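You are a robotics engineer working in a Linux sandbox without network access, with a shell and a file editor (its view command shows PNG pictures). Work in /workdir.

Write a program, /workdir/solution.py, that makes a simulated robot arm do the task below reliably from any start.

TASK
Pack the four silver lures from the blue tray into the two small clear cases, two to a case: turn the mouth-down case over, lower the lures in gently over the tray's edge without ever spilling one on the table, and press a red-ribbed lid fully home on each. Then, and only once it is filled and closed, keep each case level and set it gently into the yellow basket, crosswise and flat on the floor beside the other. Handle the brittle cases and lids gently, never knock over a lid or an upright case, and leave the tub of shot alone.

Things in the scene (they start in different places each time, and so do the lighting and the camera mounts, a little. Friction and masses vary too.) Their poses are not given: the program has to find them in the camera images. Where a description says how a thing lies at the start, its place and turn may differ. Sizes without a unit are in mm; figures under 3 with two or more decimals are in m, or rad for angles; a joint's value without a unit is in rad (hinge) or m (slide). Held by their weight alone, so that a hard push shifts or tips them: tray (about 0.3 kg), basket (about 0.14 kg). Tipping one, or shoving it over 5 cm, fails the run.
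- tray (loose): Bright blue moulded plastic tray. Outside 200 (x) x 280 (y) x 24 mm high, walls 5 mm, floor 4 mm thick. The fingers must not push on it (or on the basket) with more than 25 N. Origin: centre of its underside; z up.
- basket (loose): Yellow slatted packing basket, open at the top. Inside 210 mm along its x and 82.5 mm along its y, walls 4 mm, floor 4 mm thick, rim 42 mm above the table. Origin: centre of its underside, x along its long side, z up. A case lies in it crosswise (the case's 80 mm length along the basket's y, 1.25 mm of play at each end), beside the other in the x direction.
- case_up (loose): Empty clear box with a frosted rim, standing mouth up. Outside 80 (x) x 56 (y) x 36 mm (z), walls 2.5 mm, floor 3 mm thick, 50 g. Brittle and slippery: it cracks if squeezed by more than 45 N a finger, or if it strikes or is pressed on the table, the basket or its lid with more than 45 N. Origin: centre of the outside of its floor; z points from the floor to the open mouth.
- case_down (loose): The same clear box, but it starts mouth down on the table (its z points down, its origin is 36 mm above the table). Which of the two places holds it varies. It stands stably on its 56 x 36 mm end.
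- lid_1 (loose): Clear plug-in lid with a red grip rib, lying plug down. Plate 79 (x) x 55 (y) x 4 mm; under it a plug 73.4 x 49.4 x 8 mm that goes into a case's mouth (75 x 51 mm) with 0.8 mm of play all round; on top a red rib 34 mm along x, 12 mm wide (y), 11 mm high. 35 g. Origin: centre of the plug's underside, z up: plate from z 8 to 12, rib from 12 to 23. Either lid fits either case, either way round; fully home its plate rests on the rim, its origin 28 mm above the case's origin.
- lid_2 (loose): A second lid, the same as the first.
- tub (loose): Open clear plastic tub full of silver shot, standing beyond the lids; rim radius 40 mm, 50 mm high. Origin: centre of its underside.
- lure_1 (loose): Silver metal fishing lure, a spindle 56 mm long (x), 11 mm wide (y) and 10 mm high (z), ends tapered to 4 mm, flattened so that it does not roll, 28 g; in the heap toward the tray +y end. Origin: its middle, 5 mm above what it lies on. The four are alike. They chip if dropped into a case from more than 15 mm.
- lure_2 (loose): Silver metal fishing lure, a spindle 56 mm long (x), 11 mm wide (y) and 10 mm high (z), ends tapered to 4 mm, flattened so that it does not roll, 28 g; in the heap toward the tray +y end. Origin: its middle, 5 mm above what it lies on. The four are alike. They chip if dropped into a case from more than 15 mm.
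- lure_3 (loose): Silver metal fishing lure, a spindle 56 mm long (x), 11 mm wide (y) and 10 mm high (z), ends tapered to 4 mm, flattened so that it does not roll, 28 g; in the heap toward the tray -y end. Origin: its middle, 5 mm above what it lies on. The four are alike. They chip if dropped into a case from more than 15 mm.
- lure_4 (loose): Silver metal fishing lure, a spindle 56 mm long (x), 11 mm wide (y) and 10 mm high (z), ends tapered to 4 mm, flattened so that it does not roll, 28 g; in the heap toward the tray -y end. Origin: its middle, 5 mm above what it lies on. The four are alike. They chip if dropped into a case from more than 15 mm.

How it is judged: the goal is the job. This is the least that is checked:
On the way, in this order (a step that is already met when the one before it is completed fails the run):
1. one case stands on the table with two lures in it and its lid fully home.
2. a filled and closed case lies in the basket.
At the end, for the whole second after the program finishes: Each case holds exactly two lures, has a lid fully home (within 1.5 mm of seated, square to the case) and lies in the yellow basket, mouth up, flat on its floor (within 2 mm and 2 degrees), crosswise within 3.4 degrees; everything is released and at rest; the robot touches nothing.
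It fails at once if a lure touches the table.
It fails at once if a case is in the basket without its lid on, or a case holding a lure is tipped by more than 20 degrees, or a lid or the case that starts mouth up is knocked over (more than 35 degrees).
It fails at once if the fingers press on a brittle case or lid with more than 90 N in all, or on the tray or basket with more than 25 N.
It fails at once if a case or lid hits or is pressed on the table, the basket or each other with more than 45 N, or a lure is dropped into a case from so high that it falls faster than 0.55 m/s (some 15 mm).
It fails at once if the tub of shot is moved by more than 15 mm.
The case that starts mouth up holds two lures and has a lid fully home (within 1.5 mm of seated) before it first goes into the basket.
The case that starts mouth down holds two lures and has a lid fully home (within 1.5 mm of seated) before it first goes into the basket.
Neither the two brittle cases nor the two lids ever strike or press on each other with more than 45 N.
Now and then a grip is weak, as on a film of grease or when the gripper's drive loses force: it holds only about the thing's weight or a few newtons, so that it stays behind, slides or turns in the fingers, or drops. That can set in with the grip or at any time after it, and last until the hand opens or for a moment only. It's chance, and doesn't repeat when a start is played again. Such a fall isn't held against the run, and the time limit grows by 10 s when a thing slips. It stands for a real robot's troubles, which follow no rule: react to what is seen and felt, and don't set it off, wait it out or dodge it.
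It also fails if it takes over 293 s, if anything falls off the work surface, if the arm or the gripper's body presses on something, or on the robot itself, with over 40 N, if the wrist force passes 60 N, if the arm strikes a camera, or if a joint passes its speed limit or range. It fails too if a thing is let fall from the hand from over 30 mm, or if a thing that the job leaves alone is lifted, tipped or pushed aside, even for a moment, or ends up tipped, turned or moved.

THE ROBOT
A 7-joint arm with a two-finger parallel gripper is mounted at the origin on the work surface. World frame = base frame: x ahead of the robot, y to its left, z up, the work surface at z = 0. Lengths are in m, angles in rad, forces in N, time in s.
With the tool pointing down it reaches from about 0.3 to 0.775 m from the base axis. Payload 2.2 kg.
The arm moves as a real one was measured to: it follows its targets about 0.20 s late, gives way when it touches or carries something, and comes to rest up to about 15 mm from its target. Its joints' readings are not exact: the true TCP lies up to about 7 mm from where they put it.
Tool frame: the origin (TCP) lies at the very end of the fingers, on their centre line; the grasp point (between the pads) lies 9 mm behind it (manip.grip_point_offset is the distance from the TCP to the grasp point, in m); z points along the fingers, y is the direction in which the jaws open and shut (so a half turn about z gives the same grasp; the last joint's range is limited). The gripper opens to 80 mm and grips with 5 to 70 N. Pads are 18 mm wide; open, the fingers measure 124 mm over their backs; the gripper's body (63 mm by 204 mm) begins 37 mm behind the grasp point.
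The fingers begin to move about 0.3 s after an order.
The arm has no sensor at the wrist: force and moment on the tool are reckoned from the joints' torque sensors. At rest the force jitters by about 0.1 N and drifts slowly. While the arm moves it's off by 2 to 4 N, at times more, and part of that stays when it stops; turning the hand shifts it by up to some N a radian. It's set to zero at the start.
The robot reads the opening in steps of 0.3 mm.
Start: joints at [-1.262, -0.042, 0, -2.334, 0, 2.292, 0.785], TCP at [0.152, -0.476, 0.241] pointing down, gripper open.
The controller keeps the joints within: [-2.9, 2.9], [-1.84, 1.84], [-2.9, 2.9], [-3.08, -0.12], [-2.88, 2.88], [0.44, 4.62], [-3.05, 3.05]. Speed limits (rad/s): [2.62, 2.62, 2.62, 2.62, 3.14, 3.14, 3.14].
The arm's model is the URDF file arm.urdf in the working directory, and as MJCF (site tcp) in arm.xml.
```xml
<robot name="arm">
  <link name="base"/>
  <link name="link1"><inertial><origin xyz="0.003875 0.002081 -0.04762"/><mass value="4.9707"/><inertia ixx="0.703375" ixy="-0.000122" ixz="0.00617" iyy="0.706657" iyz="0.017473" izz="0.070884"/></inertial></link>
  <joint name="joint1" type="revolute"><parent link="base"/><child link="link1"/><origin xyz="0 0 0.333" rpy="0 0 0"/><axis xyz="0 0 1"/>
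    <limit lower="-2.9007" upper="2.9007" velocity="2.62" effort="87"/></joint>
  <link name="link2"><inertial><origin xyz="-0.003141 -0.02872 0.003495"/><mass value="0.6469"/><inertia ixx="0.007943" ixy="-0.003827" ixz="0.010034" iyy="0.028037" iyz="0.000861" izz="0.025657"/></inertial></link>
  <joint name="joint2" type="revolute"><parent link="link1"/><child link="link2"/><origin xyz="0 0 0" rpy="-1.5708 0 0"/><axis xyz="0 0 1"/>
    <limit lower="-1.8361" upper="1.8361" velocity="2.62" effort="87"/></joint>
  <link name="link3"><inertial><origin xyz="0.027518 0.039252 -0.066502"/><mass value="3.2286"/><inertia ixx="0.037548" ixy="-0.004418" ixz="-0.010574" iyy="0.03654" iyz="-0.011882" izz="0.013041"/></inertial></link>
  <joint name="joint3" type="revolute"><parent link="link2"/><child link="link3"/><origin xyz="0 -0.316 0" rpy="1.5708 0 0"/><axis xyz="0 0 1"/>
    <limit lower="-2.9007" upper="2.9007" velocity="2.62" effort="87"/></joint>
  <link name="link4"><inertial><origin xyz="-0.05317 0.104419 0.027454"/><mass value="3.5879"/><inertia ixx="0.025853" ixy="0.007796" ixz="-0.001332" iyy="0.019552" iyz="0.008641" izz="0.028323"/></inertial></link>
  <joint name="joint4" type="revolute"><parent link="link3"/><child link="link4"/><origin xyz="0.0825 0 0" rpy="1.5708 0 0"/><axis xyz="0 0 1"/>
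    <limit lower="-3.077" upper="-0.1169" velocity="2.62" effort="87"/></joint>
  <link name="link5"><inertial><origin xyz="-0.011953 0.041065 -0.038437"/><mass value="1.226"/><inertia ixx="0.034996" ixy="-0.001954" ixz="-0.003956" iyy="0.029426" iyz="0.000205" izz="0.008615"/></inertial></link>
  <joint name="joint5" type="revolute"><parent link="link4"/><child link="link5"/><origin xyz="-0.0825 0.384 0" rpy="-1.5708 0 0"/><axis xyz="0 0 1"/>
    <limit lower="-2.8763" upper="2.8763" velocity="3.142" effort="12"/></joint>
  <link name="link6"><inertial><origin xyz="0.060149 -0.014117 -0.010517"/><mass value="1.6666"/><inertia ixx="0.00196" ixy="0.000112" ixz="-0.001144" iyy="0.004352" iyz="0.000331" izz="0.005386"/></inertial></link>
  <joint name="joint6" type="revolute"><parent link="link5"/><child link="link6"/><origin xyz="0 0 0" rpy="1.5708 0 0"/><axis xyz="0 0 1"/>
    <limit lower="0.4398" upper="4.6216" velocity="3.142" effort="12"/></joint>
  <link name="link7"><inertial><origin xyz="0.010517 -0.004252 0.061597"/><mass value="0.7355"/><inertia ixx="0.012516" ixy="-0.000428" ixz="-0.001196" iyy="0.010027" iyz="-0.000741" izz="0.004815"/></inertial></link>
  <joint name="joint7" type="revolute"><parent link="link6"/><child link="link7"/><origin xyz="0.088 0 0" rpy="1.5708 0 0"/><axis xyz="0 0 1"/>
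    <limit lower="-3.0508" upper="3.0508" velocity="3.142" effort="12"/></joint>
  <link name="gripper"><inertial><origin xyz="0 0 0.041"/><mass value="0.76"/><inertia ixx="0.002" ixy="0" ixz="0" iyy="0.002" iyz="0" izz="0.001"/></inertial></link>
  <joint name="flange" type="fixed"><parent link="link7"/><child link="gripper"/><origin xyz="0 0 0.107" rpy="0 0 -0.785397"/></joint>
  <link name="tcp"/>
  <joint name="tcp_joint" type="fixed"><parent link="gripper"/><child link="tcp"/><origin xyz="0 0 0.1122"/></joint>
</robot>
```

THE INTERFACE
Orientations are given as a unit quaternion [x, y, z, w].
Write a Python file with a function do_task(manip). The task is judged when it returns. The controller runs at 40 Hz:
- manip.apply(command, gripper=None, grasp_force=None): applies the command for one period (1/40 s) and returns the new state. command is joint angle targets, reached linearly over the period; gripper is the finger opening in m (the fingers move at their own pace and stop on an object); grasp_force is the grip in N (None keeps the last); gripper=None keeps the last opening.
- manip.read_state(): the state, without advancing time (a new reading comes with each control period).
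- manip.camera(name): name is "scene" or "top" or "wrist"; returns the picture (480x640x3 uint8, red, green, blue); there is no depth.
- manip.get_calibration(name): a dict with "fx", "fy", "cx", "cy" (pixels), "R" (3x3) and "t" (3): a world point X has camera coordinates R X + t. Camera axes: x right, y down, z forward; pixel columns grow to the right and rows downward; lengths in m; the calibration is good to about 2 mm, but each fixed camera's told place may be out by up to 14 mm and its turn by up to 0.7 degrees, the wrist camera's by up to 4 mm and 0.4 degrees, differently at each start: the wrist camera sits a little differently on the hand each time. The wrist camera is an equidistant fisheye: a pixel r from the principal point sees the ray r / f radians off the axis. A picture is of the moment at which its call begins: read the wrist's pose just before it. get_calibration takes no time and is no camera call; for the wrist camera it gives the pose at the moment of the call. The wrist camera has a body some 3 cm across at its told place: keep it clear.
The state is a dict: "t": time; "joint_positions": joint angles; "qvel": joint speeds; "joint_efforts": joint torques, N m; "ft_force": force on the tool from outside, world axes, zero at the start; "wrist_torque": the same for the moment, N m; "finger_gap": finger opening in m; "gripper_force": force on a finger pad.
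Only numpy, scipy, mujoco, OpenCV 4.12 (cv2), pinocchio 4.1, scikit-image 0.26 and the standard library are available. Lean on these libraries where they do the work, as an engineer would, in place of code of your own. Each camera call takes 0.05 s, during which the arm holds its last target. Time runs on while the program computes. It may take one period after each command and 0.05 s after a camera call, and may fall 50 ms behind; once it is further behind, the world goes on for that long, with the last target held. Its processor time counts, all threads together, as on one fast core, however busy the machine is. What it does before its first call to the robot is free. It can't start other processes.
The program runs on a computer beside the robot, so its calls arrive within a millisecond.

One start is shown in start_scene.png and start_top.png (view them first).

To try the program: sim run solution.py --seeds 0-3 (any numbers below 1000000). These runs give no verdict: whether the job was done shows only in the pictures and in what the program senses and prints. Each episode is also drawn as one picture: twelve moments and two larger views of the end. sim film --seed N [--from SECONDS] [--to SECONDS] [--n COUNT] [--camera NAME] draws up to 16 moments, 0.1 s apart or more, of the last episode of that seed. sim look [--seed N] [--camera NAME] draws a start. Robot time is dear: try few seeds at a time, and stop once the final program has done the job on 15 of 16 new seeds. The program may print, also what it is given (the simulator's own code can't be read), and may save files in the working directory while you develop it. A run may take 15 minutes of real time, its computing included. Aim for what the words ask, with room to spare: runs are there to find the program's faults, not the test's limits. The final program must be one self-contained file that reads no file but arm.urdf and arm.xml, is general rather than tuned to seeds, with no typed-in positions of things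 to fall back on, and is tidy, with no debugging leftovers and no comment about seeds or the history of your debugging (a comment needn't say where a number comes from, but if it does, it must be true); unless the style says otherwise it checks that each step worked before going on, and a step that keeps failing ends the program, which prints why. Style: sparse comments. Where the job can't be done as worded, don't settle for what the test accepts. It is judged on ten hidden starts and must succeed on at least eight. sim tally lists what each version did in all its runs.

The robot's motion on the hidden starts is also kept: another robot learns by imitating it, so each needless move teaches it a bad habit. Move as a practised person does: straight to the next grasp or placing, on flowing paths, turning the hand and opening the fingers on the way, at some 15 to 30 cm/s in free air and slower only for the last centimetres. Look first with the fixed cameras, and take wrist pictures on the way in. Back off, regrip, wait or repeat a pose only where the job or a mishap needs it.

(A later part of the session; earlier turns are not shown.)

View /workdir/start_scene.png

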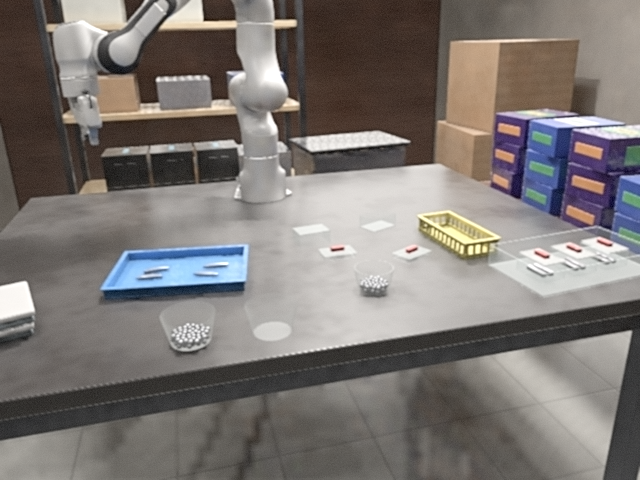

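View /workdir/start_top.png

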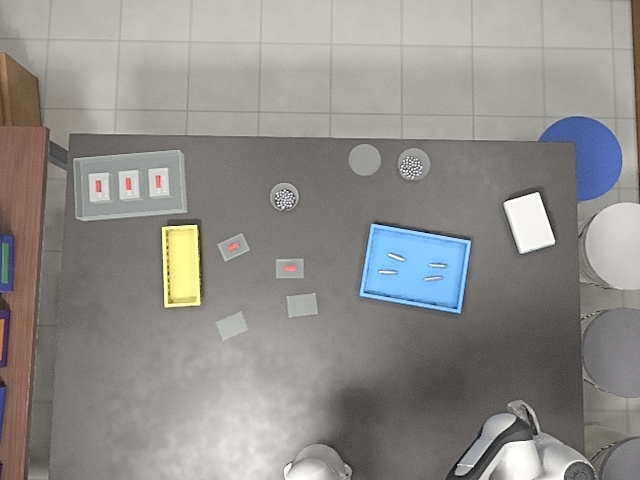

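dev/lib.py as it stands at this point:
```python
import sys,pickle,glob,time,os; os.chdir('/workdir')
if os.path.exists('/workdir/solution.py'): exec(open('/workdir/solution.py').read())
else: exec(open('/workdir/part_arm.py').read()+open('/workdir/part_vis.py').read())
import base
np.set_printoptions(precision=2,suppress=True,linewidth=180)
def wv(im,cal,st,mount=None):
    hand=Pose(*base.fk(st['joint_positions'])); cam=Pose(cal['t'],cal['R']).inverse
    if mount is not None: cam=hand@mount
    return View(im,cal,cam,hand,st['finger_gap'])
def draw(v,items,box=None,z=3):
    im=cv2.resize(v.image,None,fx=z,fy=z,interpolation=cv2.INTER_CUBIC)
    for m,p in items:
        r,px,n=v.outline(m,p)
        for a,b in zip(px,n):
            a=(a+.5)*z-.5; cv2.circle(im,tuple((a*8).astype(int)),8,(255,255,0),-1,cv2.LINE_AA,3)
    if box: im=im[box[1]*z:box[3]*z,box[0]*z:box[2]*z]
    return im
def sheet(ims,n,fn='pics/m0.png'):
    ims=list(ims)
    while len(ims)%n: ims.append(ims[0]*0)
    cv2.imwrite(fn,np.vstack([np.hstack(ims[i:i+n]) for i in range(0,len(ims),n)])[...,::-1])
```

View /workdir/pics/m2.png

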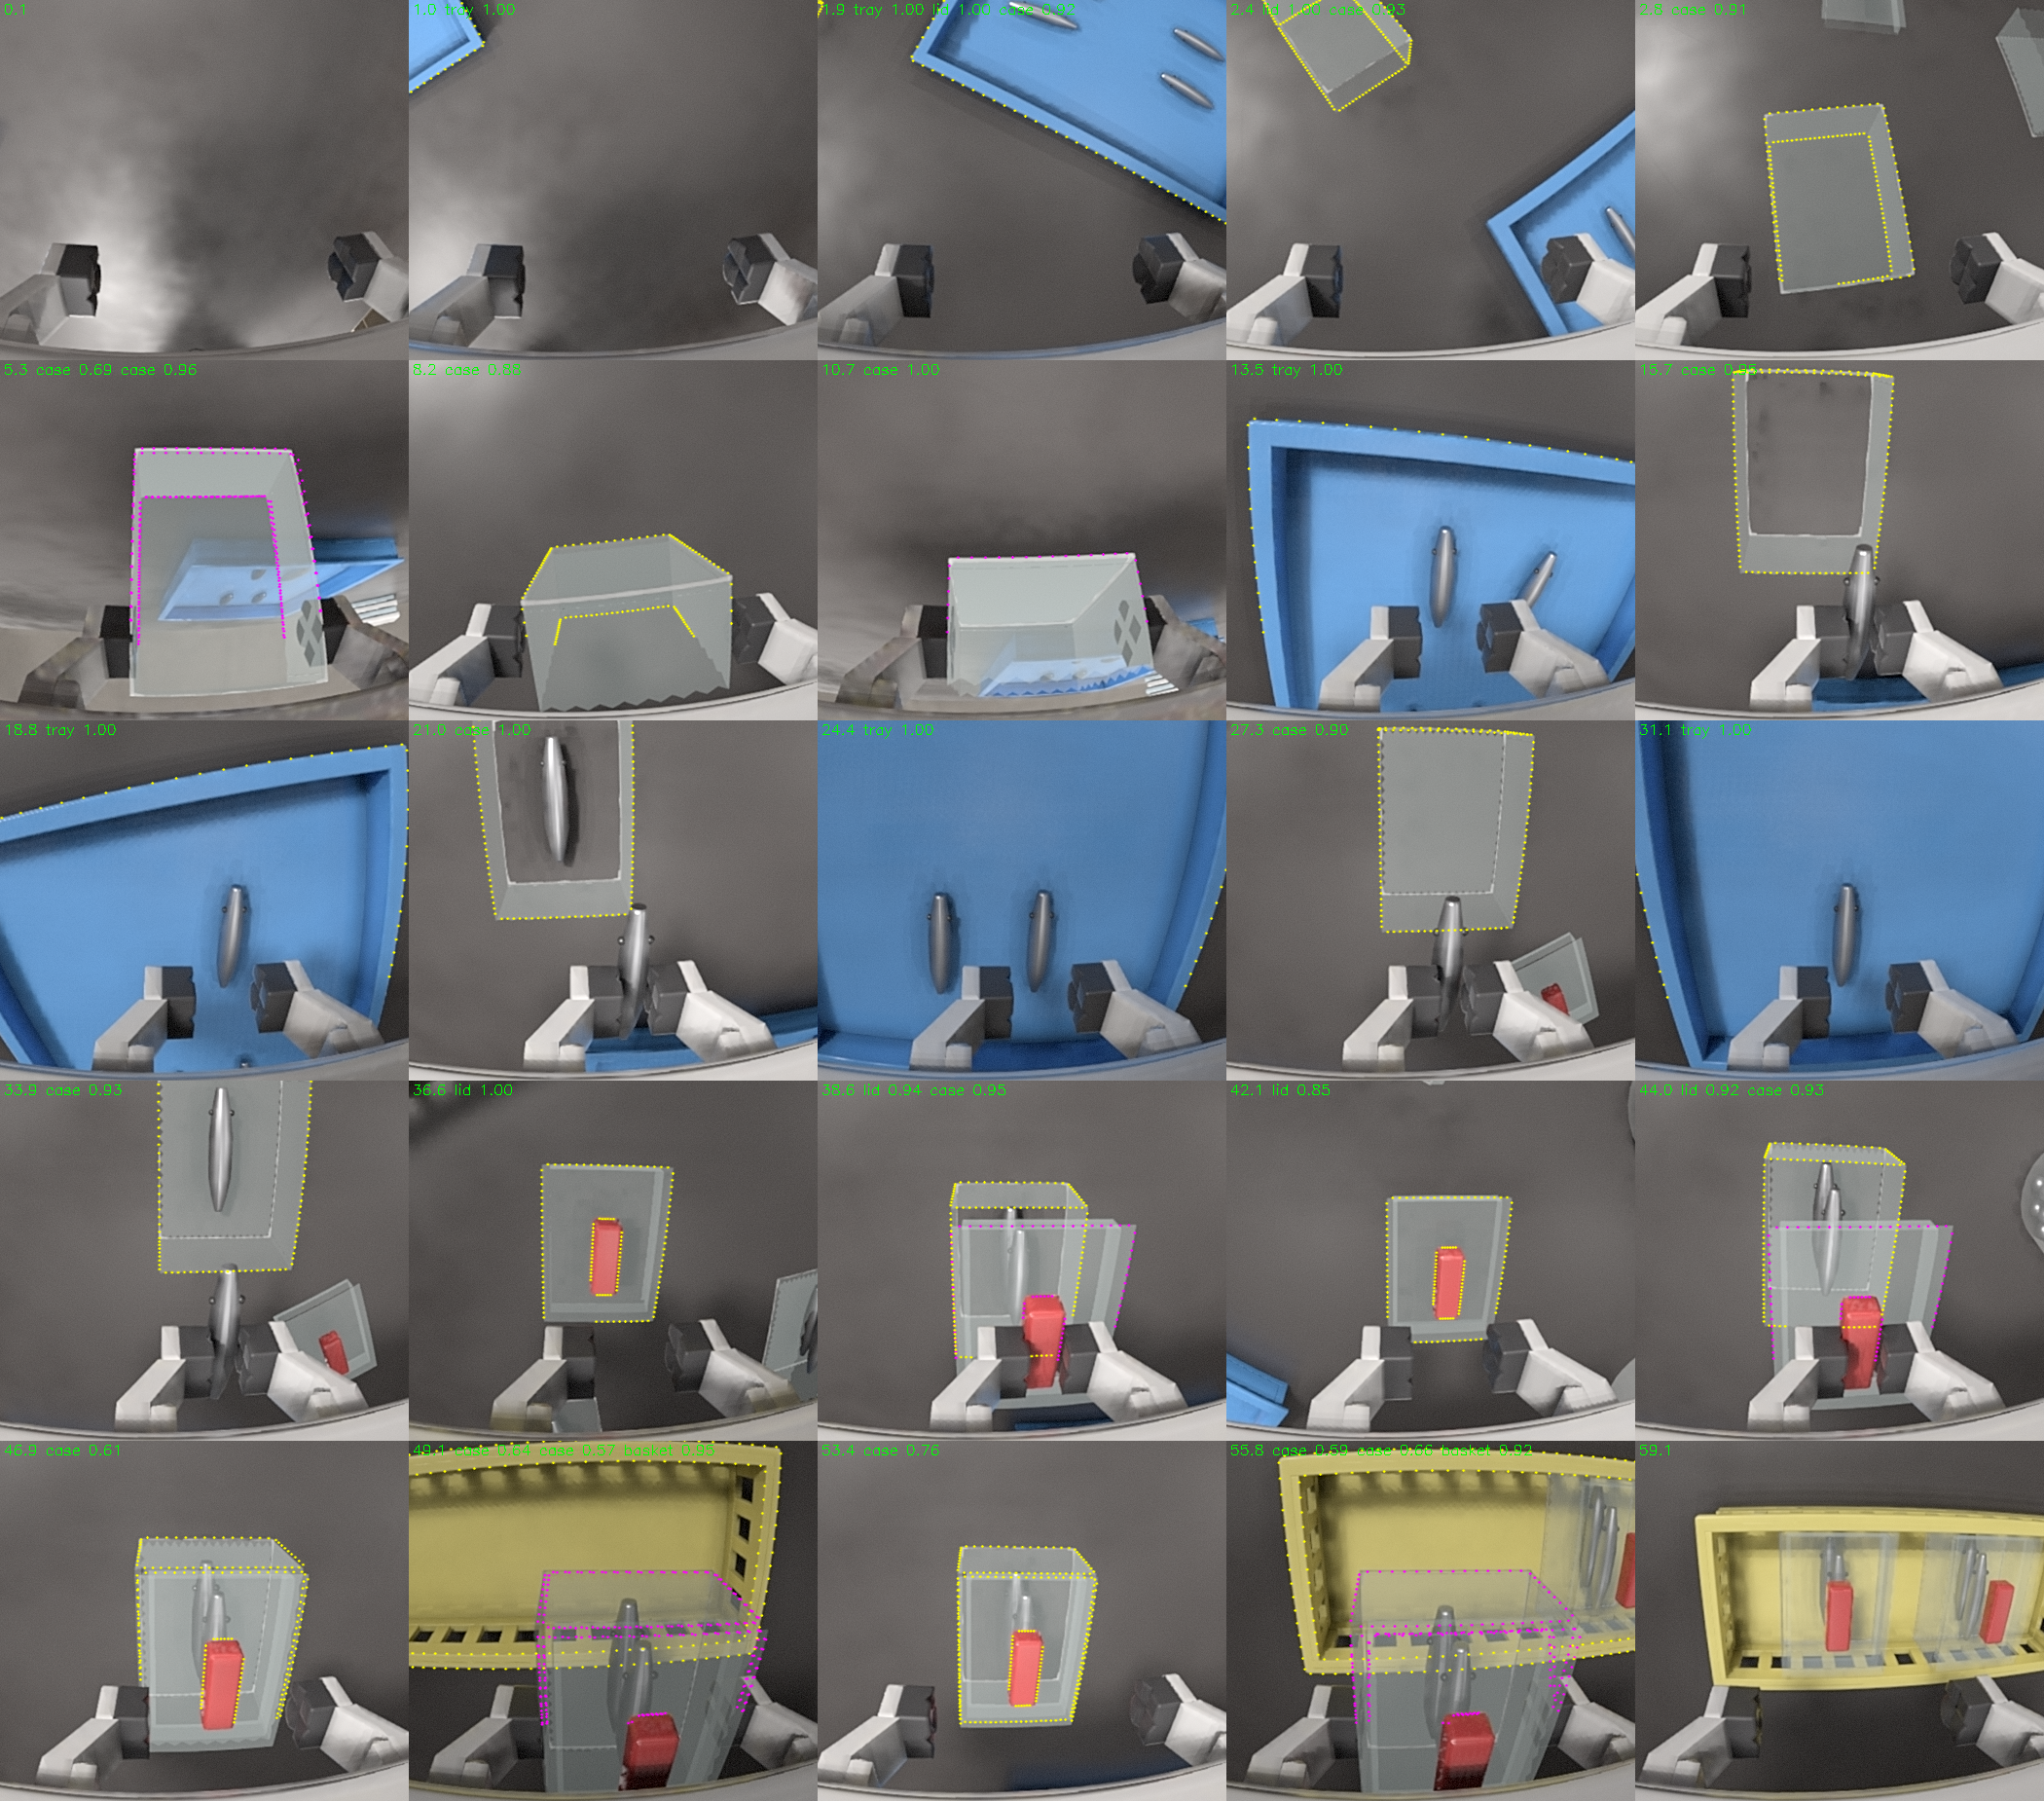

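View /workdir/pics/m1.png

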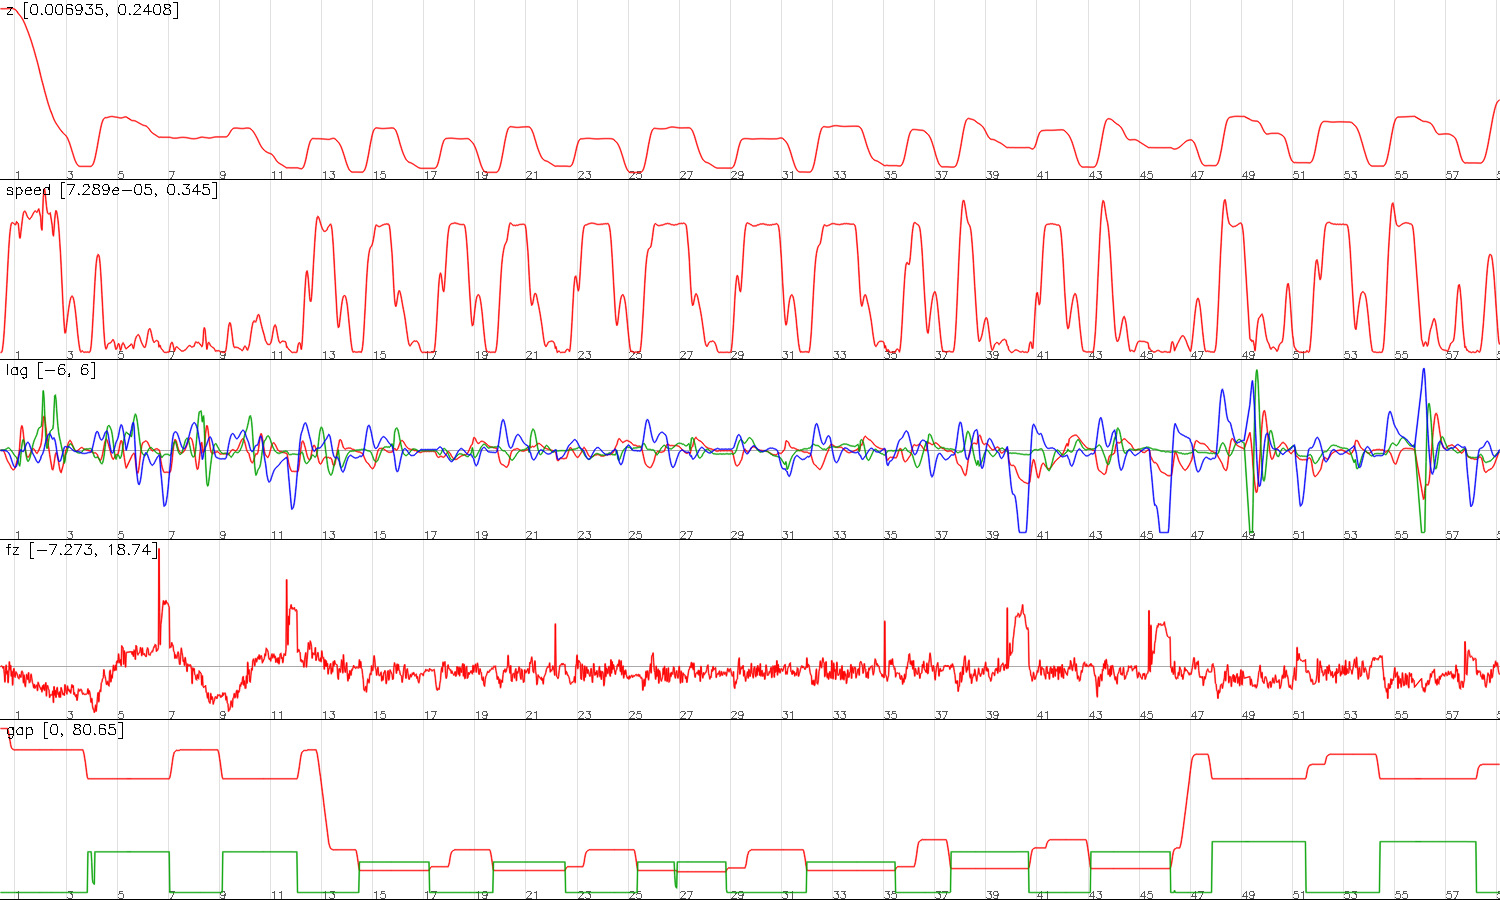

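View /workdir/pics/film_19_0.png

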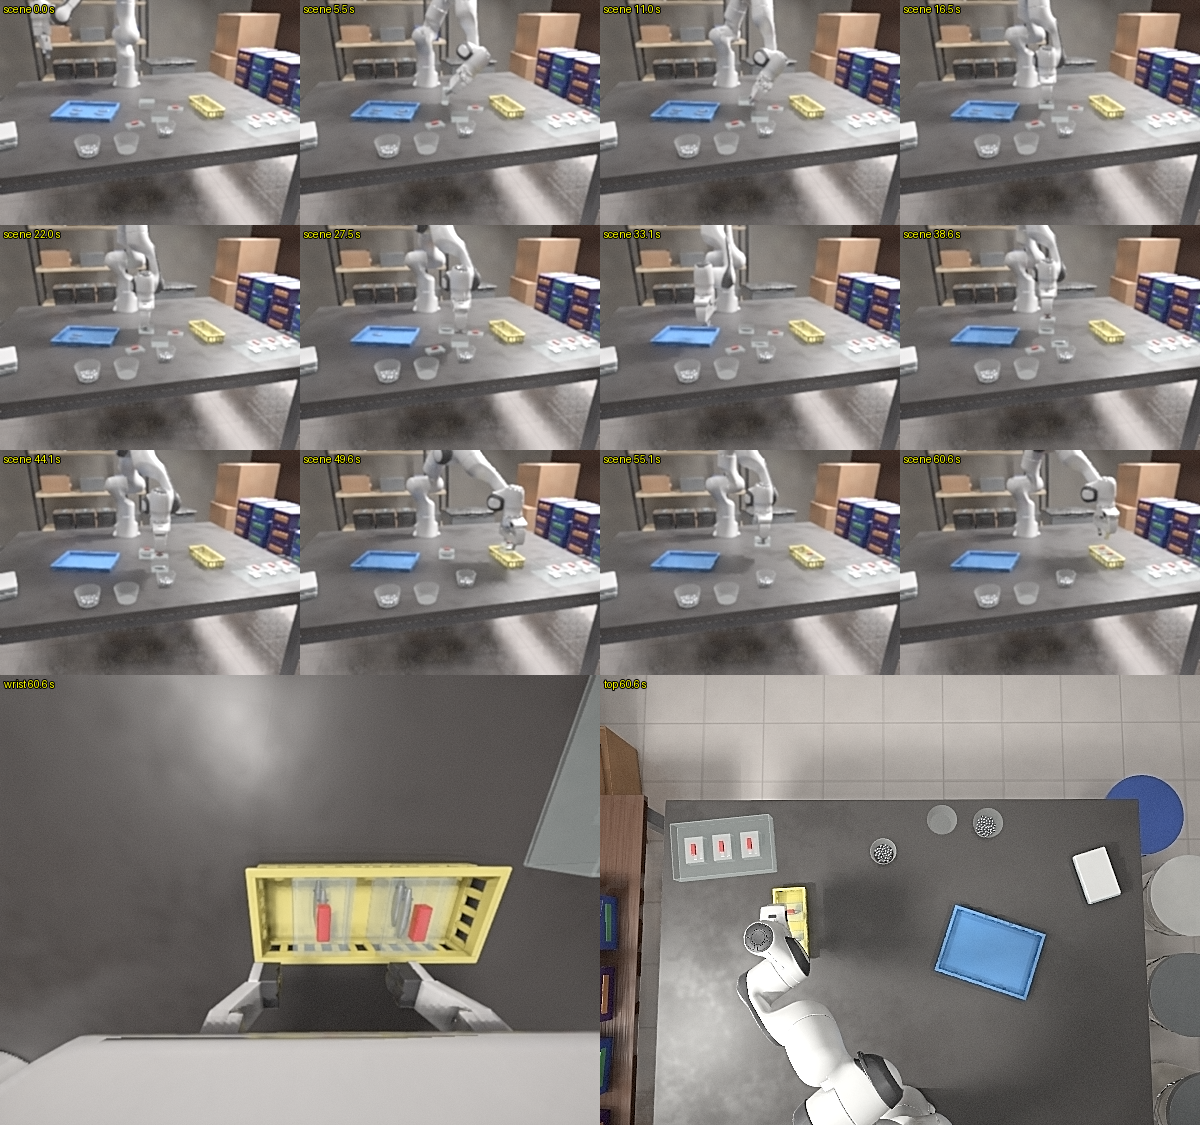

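```bash
cd /workdir; cp data/run_19073.pkl data/good0.pkl; cat > dev/t6.py <<'E'
from lib import *
mp,mR,off=pickle.load(open('data/mount0.pkl','rb')); mt=Pose(mp,mR)
d=pickle.load(open('data/good0.pkl','rb')); W=[p for p in d['pics'] if p['name']=='wrist']
P=lambda x,y,z,a,b=0:Pose(np.array([x,y,z]),turn(a,b))
A=P(.446,.0455,.018,1.335);B=P(.629,.071,.018,1.322)
ims=[]
for i,m,g in ((9,CASE,A),(11,CASE,A),(17,CASE,A),(13,CASE,B),(15,CASE,B),(19,CASE,B),(20,CASE,B),(22,CASE,A),(20,raised(LID,.01),B),(22,raised(LID,.01),A)):
    w=W[i]; v=wv(w['im'],w['cal'],dict(w['st'],joint_positions=w['st']['joint_positions']+off),mt)
    for sp in (UPRIGHT*[1,1,.01,1,1,1],UPRIGHT*[1,1,5,1,1,1]):
        q,s=v.refine(m,g,sp); print(i,q.p*1e3,np.degrees(q.yaw).round(2),round(s,2),end=' | ')
    print()
    c=v.project(g.p).astype(int); v.image=np.clip((v.image.astype('f4')-50)*1.7,0,255).astype('u1')
    ims.append(draw(v,[(m,q)],(c[0]-100,c[1]-110,c[0]+100,c[1]+110),3))
sheet([ims[i] for i in (0,2,5,6,7,8)],3)
E
python3 dev/t6.py
```

View /workdir/pics/m0.png

```text
9 [446.23  45.5   18.  ] 75.6 0.95 | 9 [446.22  45.46  17.43] 75.62 0.95 | 
11 [446.22  45.46  18.  ] 75.58 0.99 | 11 [446.2   45.41  17.43] 75.57 1.0 | 
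17 [445.45  46.19  18.  ] 74.81 0.95 | 17 [445.47  46.45  18.89] 74.98 0.94 | 
13 [629.45  70.75  18.  ] 75.99 0.9 | 13 [629.45  70.74  17.9 ] 75.99 0.89 | 
15 [629.47  70.77  18.  ] 75.81 0.94 | 15 [629.52  70.75  17.9 ] 75.78 0.94 | 
19 [629.42  70.74  18.  ] 75.69 0.93 | 19 [629.42  70.72  17.83] 75.69 0.93 | 
20 [630.93  71.39  18.  ] 75.57 0.92 | 20 [631.04  71.1   17.17] 75.85 0.93 | 
22 [447.54  43.69  18.  ] 75.13 0.62 | 22 [447.79  44.44  19.98] 75.06 0.76 | 
20 [629.76  72.47  18.  ] 75.62 0.41 | 20 [630.69  71.19  15.29] 75.74 0.5 | 
22 [448.12  46.7   18.  ] 75.02 0.89 | 22 [448.12  46.76  18.09] 75.02 0.89 |
```

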